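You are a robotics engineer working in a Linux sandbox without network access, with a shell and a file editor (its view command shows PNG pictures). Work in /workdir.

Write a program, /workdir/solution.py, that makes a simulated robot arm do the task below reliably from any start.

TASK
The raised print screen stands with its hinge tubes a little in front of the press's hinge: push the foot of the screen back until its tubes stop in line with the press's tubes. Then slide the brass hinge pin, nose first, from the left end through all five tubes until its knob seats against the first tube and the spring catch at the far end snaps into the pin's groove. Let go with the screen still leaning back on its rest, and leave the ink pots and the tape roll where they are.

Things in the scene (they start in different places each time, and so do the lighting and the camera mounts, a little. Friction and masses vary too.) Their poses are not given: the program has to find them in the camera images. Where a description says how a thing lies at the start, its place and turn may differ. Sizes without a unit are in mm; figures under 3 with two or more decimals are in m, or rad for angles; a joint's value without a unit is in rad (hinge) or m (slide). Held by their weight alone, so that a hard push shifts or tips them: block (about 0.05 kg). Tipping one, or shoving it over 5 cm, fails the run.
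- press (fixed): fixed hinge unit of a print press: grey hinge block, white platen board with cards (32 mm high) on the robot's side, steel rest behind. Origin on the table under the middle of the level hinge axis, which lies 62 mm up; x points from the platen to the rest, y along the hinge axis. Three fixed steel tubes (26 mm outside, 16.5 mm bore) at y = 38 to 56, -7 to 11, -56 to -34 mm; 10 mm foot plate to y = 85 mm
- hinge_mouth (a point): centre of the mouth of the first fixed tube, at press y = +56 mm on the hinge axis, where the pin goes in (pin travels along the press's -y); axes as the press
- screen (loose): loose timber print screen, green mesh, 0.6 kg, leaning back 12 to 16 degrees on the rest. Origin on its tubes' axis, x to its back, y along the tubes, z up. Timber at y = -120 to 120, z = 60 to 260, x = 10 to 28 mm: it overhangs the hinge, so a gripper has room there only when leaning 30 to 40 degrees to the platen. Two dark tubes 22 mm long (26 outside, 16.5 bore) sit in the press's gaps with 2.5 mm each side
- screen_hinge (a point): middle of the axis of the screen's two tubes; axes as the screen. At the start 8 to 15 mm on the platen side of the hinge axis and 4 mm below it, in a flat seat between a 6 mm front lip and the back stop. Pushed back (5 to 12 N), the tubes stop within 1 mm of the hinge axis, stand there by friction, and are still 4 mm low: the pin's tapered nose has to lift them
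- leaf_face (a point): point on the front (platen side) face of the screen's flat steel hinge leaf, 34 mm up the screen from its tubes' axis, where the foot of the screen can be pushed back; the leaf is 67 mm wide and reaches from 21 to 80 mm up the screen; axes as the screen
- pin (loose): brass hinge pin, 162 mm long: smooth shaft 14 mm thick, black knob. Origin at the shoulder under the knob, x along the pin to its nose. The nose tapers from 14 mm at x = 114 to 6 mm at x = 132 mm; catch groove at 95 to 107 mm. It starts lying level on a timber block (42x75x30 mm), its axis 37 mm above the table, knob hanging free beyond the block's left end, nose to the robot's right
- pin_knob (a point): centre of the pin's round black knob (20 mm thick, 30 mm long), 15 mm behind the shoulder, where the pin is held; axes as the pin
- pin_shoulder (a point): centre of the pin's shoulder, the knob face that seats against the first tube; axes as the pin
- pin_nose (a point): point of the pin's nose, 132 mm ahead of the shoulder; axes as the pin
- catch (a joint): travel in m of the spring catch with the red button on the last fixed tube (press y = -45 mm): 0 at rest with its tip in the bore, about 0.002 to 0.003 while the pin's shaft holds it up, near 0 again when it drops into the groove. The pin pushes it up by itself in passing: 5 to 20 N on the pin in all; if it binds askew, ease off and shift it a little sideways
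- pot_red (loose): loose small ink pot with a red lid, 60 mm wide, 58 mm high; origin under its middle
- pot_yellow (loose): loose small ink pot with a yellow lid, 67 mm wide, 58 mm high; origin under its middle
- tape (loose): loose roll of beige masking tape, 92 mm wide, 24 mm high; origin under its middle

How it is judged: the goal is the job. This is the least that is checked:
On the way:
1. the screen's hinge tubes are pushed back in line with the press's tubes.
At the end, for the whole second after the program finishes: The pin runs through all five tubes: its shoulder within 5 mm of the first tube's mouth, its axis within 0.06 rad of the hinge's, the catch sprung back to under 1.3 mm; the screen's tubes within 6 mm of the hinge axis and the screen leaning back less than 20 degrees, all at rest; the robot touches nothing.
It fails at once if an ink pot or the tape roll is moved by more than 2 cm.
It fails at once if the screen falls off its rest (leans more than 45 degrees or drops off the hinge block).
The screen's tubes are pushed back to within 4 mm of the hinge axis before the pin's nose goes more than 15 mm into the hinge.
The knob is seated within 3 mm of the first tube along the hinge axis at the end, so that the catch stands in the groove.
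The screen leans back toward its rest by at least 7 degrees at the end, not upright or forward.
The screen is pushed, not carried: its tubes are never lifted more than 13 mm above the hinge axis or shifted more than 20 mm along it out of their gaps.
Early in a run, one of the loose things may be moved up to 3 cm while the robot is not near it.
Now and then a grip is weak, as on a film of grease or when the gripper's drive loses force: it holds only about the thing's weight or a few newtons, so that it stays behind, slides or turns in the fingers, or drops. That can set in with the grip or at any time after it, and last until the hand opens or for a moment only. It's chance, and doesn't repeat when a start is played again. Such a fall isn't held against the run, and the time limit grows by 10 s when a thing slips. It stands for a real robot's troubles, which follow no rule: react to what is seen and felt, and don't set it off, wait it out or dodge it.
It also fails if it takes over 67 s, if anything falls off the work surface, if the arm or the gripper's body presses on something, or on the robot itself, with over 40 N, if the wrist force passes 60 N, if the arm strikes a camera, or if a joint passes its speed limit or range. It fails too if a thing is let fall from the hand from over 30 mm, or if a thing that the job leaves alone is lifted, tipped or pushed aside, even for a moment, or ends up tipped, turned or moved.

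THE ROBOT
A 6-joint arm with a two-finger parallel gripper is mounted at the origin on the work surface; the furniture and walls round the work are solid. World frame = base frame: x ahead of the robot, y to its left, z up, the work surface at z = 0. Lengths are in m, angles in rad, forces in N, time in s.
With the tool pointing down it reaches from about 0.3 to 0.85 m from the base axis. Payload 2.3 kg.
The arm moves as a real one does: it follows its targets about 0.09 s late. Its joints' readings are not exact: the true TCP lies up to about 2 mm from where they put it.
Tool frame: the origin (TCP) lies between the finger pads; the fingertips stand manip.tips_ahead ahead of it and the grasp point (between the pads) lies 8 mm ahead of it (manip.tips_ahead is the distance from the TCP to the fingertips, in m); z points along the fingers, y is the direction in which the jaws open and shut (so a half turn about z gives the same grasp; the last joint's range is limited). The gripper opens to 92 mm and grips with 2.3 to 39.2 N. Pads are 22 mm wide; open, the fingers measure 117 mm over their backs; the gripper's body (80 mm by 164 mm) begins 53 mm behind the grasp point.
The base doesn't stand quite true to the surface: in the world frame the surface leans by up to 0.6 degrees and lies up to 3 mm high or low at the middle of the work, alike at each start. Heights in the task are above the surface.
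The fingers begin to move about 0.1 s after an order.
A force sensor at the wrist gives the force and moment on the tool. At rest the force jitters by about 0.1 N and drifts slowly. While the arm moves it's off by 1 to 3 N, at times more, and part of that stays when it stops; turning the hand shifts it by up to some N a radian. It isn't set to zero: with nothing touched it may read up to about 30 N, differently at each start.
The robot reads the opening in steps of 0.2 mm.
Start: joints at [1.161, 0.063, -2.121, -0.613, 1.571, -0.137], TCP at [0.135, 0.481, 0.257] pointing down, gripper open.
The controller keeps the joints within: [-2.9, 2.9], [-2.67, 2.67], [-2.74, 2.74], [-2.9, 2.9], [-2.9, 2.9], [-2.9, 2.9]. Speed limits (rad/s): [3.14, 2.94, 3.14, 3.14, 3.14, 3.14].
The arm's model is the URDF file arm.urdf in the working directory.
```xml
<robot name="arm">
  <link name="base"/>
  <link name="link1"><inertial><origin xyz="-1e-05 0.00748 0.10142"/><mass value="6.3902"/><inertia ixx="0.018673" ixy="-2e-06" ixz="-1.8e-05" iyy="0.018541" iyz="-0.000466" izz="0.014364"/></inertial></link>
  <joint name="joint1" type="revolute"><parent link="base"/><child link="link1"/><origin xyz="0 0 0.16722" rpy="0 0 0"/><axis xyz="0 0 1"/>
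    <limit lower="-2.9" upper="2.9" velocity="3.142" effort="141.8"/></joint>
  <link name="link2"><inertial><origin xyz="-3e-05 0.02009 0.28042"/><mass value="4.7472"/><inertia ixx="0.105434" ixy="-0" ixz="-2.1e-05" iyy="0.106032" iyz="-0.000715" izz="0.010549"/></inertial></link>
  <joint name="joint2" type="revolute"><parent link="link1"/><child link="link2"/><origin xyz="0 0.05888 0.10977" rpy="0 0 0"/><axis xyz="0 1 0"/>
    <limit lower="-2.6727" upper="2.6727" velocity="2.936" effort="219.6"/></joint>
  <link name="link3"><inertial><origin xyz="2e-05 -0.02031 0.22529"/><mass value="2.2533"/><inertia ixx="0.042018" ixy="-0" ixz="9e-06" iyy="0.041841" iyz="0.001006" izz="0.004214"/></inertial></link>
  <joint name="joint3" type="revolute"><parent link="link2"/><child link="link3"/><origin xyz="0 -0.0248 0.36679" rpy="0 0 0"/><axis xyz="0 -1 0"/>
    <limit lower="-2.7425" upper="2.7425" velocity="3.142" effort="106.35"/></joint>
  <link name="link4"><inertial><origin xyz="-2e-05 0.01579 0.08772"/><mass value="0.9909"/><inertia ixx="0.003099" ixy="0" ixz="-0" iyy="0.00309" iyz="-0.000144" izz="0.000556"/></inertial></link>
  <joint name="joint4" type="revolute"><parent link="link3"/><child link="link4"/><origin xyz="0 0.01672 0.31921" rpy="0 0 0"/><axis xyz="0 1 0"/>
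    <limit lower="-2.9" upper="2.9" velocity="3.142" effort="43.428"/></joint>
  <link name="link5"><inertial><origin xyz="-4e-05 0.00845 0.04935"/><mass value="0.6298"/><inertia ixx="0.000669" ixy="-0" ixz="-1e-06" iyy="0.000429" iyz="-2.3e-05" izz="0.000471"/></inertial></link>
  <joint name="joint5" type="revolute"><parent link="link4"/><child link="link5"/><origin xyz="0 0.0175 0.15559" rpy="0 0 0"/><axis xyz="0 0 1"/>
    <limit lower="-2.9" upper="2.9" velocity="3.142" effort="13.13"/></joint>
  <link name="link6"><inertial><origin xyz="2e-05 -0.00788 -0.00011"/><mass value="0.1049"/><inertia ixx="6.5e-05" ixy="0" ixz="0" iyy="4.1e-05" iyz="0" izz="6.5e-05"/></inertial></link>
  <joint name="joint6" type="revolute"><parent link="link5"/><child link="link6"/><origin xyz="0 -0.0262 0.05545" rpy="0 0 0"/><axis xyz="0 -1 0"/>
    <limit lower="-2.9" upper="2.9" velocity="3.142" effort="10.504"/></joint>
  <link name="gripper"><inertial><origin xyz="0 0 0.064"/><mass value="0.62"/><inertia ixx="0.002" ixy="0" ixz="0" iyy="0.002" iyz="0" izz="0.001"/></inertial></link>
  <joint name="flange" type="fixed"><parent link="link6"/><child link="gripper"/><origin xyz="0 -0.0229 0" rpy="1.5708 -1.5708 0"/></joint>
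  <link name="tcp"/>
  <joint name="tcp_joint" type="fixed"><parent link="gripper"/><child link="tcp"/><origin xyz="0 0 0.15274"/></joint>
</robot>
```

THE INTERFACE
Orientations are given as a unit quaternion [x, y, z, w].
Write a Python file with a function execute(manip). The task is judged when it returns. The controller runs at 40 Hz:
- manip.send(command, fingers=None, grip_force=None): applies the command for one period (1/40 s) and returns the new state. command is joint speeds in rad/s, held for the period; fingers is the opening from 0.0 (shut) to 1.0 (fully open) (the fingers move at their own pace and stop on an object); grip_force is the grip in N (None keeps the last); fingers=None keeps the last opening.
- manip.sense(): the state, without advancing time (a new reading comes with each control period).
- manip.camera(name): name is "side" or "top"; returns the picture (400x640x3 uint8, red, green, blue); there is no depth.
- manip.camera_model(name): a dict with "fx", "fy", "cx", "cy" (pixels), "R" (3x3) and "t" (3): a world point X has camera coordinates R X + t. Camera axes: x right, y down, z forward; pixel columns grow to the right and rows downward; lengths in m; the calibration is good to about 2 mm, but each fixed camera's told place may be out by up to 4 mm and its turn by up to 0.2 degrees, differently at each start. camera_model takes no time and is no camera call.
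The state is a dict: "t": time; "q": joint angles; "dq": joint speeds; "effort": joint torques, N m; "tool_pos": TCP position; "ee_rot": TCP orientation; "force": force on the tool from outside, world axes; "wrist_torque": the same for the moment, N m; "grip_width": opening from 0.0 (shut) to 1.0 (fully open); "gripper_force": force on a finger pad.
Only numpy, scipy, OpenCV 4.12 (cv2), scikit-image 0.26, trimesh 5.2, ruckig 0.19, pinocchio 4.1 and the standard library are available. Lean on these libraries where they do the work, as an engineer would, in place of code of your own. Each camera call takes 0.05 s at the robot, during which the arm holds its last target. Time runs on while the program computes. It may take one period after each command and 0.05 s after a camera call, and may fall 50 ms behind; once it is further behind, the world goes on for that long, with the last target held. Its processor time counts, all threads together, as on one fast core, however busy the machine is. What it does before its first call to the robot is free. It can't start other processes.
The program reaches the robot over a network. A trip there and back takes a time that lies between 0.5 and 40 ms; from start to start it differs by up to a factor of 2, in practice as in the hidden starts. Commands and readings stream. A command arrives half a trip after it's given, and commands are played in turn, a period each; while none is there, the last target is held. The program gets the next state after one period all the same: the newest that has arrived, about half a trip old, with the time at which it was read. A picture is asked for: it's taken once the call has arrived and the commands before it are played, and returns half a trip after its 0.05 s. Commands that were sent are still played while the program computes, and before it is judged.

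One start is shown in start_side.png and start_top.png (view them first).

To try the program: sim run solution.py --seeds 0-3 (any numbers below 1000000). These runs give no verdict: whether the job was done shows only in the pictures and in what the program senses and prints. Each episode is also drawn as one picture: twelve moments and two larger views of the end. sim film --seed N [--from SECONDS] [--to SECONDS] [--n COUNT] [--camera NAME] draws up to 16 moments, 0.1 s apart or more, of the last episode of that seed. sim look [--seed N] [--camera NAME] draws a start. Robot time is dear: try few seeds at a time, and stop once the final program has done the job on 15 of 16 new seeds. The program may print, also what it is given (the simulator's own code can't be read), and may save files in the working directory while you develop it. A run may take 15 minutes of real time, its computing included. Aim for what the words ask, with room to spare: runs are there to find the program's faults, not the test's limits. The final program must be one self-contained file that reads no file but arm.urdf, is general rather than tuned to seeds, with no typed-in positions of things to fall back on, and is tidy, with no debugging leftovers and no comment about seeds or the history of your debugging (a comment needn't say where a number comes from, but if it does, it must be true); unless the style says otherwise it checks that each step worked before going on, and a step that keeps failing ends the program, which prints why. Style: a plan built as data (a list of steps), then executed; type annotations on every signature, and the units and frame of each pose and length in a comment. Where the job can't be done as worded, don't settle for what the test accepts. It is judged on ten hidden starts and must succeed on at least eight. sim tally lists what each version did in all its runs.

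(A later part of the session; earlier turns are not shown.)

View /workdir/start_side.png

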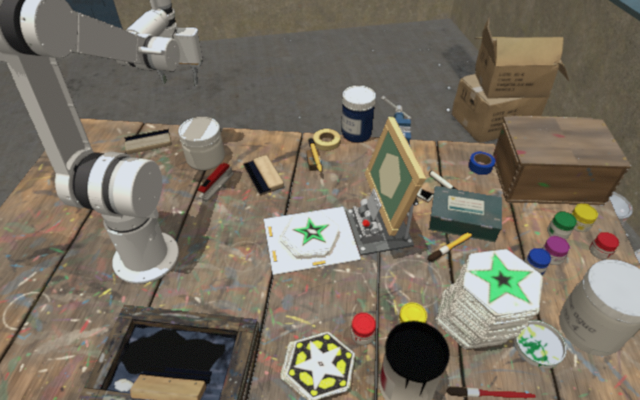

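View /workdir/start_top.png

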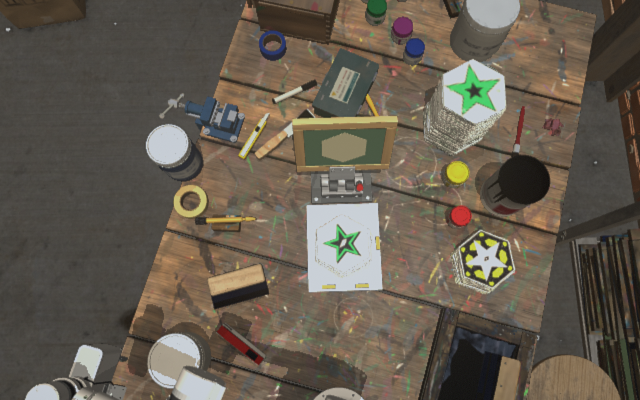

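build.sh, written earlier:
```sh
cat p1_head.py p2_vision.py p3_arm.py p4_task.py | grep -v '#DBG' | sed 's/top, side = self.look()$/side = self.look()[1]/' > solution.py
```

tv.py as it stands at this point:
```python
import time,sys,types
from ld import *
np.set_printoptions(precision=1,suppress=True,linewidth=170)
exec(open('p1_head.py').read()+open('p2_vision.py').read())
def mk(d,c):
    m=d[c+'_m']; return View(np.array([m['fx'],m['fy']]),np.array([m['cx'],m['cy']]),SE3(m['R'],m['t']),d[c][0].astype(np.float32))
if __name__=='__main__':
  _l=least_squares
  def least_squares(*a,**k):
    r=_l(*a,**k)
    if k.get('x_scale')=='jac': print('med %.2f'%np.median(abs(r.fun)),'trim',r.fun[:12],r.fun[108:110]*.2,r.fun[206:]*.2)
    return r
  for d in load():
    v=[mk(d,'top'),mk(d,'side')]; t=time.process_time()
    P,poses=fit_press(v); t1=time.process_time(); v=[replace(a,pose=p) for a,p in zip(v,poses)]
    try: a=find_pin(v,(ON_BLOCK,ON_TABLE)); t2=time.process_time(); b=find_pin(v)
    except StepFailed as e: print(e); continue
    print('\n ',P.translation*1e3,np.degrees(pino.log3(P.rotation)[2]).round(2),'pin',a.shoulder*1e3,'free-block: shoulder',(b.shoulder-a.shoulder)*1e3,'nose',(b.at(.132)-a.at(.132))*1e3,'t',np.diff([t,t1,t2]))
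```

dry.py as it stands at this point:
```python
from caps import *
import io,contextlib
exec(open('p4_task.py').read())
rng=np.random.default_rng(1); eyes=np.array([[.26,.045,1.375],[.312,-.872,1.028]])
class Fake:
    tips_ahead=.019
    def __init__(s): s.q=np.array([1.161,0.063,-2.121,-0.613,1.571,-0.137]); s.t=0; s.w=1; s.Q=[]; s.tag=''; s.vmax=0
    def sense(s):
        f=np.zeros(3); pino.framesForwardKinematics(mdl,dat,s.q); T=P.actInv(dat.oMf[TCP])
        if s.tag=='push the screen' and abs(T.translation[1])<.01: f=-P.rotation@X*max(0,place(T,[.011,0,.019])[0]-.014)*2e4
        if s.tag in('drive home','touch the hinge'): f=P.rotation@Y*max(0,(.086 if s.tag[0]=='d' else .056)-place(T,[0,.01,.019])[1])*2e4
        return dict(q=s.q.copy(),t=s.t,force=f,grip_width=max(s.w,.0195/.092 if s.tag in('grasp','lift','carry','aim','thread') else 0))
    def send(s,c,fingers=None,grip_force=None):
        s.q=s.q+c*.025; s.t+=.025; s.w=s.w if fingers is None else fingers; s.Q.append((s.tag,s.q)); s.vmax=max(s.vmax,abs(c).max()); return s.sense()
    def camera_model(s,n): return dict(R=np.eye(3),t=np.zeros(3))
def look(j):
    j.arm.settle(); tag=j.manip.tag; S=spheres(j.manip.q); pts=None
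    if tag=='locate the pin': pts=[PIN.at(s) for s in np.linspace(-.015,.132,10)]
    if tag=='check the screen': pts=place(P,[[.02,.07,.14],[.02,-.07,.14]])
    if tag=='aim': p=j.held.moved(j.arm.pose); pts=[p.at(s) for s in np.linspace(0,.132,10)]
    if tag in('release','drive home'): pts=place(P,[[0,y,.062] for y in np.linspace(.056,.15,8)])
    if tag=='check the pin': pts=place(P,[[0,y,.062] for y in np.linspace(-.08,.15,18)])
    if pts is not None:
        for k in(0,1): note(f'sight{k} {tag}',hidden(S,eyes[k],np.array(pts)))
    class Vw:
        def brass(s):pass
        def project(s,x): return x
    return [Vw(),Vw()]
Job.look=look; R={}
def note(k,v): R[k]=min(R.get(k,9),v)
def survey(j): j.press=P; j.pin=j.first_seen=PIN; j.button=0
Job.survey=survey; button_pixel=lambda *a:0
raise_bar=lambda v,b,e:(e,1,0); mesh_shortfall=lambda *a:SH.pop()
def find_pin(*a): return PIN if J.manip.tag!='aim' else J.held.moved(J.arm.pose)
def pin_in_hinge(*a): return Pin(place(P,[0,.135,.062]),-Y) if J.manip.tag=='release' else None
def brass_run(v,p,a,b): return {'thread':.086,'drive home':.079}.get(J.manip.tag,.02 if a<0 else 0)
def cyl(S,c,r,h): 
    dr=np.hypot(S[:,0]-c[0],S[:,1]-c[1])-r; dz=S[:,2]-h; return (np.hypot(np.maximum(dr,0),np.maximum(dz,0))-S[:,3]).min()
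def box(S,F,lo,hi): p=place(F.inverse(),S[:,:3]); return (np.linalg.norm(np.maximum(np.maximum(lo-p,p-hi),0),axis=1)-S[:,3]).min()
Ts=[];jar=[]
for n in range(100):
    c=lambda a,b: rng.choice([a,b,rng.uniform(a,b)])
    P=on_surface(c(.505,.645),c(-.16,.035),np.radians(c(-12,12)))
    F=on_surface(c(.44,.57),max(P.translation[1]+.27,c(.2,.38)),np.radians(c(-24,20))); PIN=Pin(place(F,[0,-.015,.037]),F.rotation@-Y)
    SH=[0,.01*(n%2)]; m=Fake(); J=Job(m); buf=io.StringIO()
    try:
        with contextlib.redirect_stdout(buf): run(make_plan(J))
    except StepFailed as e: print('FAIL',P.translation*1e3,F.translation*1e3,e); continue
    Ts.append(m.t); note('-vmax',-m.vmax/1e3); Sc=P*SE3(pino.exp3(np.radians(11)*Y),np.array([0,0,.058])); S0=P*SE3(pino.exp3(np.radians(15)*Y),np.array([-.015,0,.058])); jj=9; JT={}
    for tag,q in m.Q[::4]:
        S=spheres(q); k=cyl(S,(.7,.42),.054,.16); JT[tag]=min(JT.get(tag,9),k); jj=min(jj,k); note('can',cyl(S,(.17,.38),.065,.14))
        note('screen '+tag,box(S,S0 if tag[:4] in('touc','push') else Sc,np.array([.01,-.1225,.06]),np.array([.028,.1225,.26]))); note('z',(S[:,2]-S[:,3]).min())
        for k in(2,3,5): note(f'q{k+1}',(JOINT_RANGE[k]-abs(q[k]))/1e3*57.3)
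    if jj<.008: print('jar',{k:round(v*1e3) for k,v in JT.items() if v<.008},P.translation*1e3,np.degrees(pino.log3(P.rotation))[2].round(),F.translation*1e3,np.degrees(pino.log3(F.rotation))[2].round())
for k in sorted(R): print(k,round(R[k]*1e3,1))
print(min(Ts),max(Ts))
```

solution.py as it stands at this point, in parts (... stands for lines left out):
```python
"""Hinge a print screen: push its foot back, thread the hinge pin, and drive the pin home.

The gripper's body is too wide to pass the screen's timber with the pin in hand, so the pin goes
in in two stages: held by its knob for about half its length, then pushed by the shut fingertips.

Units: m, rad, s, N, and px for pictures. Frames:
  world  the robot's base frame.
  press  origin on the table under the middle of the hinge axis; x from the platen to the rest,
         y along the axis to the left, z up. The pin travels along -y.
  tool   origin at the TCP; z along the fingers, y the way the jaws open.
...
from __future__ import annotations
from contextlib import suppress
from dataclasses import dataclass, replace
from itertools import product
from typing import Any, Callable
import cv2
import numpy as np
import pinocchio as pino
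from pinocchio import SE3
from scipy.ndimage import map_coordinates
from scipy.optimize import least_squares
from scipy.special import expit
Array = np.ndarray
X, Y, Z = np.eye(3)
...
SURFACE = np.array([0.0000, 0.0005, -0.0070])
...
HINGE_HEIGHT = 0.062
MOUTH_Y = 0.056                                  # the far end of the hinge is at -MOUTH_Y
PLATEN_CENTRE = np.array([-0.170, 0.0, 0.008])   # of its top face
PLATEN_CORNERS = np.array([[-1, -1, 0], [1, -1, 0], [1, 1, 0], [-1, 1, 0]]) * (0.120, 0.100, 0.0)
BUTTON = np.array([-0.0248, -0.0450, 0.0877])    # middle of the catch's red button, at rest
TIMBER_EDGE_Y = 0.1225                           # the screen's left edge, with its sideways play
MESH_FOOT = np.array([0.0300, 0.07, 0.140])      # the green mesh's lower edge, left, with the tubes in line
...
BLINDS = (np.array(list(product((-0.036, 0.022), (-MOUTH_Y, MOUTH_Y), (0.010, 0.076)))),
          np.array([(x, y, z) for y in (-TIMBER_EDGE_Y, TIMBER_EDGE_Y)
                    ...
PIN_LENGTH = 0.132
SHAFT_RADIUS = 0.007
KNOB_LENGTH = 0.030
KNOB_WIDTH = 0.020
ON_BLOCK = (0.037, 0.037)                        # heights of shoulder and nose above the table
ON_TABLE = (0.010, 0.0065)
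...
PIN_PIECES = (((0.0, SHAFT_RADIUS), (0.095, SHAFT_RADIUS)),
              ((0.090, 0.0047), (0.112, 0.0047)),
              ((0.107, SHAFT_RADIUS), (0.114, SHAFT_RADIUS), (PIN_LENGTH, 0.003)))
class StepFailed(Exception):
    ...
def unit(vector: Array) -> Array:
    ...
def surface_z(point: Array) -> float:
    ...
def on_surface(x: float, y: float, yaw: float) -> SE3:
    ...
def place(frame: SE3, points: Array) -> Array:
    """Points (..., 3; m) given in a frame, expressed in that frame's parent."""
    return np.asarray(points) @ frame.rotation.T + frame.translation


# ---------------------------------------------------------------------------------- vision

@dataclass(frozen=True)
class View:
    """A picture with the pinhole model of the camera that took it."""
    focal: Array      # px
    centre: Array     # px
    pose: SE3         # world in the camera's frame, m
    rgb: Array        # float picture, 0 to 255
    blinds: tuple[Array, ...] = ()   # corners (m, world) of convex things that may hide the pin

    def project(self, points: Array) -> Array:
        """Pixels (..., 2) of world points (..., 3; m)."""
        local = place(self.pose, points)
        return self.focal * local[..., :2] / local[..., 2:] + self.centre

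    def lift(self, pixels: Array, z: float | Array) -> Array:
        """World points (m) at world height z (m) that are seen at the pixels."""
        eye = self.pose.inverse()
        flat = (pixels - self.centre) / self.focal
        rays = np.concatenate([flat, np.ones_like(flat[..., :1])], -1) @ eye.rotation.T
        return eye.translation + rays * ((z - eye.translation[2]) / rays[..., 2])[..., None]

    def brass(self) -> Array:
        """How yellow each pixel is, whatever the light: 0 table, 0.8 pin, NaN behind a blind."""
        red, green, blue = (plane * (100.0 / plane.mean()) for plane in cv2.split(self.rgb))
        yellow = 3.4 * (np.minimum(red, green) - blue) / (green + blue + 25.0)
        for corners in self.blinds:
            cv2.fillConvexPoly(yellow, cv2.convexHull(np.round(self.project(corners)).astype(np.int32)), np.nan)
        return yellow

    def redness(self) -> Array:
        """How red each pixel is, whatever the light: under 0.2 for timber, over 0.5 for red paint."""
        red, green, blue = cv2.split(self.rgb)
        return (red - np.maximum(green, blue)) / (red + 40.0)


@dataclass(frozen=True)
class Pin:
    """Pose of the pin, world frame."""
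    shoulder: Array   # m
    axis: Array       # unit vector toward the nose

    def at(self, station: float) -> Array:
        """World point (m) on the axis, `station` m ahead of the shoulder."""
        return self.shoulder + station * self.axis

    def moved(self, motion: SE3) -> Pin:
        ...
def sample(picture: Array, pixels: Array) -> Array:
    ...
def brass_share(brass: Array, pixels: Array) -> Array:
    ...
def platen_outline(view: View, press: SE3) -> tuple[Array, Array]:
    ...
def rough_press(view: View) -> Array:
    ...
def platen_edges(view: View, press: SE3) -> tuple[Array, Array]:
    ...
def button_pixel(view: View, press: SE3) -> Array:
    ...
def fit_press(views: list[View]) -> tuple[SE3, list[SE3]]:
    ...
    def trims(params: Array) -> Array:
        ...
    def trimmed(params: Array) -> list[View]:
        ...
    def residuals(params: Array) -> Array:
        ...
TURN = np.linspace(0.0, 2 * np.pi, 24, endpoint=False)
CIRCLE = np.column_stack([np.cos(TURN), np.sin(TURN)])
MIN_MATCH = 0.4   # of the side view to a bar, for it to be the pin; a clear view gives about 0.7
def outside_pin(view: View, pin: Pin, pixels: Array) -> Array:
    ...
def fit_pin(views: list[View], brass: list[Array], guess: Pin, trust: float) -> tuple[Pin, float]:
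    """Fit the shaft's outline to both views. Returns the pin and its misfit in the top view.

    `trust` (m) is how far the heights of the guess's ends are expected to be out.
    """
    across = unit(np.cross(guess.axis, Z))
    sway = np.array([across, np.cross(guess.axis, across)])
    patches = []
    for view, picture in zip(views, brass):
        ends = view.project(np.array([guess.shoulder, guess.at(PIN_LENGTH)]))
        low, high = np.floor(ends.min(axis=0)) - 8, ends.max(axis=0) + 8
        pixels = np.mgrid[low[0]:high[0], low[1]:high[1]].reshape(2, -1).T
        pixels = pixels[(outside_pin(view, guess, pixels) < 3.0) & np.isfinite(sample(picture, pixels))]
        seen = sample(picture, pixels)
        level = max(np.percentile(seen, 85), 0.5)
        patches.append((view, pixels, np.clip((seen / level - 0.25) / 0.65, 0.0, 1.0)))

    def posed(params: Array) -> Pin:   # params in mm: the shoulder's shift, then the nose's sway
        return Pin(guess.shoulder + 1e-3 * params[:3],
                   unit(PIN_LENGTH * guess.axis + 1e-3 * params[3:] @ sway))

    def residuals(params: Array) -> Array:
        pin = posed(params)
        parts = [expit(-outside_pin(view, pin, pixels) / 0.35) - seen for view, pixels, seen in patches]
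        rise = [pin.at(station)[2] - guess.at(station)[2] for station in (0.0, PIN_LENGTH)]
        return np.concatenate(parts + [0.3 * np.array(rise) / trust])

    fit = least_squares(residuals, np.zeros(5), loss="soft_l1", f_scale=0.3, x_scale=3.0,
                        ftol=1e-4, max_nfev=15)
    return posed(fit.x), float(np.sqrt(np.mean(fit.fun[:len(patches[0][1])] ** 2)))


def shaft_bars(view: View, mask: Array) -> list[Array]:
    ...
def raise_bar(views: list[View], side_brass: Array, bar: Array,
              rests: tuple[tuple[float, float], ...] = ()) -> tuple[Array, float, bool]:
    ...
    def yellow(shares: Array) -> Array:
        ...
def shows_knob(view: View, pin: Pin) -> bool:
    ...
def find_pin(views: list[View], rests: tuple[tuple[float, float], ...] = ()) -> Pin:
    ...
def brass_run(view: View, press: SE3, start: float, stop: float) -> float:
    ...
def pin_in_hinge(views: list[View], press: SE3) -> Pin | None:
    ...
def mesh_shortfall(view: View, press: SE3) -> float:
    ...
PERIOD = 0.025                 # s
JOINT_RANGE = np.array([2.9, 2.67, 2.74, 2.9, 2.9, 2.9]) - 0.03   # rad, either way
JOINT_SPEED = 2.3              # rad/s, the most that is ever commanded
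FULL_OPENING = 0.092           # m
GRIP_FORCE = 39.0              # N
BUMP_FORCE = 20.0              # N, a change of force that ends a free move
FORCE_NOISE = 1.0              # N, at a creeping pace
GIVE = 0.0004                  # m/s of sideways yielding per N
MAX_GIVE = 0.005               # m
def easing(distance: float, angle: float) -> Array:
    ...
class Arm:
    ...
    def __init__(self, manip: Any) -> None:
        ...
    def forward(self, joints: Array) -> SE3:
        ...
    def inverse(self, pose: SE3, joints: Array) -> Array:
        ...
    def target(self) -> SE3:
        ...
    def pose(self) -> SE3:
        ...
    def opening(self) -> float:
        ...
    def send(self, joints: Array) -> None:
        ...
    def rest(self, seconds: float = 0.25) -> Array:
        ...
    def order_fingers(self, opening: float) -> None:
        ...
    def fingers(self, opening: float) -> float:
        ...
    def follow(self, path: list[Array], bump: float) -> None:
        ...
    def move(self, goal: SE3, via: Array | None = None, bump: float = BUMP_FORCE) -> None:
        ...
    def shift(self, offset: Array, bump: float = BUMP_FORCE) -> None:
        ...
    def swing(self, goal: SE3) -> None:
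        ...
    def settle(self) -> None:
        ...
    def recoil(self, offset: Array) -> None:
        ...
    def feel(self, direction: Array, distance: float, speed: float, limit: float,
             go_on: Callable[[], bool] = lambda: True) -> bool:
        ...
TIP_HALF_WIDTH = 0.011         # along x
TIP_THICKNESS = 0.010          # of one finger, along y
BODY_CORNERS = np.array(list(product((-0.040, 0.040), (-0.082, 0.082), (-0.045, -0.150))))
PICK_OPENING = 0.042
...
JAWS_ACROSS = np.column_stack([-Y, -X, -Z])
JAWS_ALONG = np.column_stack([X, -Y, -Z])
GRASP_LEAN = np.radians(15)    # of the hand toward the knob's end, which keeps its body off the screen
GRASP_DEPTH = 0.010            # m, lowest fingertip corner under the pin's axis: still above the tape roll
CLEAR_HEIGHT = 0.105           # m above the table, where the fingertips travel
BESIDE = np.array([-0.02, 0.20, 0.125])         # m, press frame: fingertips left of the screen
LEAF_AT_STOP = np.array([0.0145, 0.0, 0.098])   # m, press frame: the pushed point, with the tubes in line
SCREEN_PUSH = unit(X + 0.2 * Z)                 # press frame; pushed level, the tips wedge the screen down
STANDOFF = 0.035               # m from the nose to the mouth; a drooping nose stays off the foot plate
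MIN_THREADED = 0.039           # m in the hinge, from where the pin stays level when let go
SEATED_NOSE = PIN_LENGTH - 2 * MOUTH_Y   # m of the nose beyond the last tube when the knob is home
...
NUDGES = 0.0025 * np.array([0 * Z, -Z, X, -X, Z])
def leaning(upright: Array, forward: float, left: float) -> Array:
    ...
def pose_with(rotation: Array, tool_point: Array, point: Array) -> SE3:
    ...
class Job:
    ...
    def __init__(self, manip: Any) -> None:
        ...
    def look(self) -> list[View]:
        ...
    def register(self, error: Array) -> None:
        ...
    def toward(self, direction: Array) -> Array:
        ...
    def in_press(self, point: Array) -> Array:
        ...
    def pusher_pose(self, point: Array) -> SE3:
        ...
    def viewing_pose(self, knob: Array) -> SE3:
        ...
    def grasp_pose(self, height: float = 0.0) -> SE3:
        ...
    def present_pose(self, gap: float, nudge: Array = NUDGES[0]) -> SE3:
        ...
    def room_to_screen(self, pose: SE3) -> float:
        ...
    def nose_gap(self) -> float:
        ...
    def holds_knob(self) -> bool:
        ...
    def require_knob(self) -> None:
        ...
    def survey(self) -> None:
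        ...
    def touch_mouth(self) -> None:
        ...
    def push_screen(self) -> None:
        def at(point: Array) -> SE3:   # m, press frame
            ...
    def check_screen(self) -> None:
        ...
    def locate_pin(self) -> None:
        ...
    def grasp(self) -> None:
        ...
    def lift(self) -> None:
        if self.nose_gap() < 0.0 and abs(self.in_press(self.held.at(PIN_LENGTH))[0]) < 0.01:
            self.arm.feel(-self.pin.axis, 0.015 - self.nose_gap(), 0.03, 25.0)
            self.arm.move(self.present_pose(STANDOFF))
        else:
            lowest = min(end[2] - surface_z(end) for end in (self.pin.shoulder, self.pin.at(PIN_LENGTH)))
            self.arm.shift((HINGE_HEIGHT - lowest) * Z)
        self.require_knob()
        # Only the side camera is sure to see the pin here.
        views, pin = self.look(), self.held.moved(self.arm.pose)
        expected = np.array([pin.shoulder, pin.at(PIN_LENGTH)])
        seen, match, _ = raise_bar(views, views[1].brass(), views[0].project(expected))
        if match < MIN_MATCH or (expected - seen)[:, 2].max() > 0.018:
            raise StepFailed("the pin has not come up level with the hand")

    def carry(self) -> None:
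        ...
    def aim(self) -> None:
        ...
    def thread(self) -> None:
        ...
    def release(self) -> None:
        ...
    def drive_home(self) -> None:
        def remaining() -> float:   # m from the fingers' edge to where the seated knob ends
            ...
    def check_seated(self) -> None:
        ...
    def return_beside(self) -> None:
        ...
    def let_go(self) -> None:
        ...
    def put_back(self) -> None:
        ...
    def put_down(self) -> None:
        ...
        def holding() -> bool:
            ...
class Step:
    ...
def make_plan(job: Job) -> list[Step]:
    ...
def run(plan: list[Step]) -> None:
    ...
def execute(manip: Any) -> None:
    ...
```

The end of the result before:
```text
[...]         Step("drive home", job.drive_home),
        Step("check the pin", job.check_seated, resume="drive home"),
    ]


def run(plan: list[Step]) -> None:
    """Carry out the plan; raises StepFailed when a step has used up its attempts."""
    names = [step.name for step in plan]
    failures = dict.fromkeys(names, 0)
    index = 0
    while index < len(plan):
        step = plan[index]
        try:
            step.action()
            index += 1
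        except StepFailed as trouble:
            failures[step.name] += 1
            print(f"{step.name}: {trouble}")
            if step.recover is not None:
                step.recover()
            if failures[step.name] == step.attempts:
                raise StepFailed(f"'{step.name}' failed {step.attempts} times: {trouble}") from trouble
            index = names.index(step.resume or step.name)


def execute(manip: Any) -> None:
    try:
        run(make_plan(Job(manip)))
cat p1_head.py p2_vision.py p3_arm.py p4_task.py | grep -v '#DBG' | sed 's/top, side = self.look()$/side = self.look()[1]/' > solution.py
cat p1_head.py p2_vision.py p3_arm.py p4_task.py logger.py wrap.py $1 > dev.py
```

```bash
cd /workdir && python3 - <<'E'
import re
def sub(f,a,b):
    s=open(f).read(); assert a in s,(f,a); open(f,'w').write(s.replace(a,b))
sub('p1_head.py',"in in two stages: held by its knob for about half its length, then pushed by the shut fingertips.","in in two stages: held by its knob for the first 50 mm or so, then pushed by the shut fingertips.")
sub('p2_vision.py','"""How red each pixel is, whatever the light: under 0.2 for timber, over 0.5 for red paint."""','"""How red each pixel is, whatever the light: 0 for grey, toward 1 for pure red."""')
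sub('p2_vision.py','"""Pose of the pin, world frame."""','"""Pose of the pin, in the world frame unless its owner says otherwise."""')
sub('p2_vision.py','"""World point (m) on the axis,','"""Point (m) on the axis,')
sub('p2_vision.py',"        level = max(np.percentile(seen, 85), 0.5)\n","        level = max(np.percentile(seen, 85), 0.5) if seen.size else 1.0\n")
sub('p4_task.py',"        if self.nose_gap() < 0.0 and abs(self.in_press(self.held.at(PIN_LENGTH))[0]) < 0.01:\n","        in_hinge = self.nose_gap() < 0.0 and abs(self.in_press(self.held.at(PIN_LENGTH))[0]) < 0.01\n        if in_hinge:   # it can only come out lengthwise\n")
E
sh build.sh; tail -8 solution.py; python3 -m py_compile solution.py; sim run solution.py --seeds 300-303
```

```text

def execute(manip: Any) -> None:
    try:
        run(make_plan(Job(manip)))
    except StepFailed as trouble:
        print(f"Gave up: {trouble}")
    else:
        print("Done: the pin is home.")
seed 300: ran (30.86 s)
  peaks (forces smoothed over 0.04 s; joint_speed as a share of its limit): {'wrist_N': 28.03, 'joint_speed': 0.71}
  printed:
    aim: the pin has slipped in the fingers
    grasp: the pin lies where the hand has no room for it
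    grasp: the pin lies where the hand has no room for it
    grasp: the pin lies where the hand has no room for it
    Gave up: 'grasp' failed 3 times: the pin lies where the hand has no room for it
seed 301: ran (36.41 s)
  peaks (forces smoothed over 0.04 s; joint_speed as a share of its limit): {'wrist_N': 29.12, 'joint_speed': 0.69}
  printed:
    Done: the pin is home.
seed 302: ran (37.11 s)
  peaks (forces smoothed over 0.04 s; joint_speed as a share of its limit): {'wrist_N': 28.2, 'joint_speed': 0.69}
  printed:
    Done: the pin is home.
seed 303: ran (37.52 s)
  peaks (forces smoothed over 0.04 s; joint_speed as a share of its limit): {'wrist_N': 28.28, 'joint_speed': 0.7}
  printed:
    Done: the pin is home.
seed 300 drawn, picture: /workdir/pics/film_37_300.png
seed 301 drawn, picture: /workdir/pics/film_37_301.png
seed 302 drawn, picture: /workdir/pics/film_37_302.png
seed 303 drawn, picture: /workdir/pics/film_37_303.png
4 run
```

View /workdir/pics/film_37_300.png

View /workdir/pics/film_37_301.png

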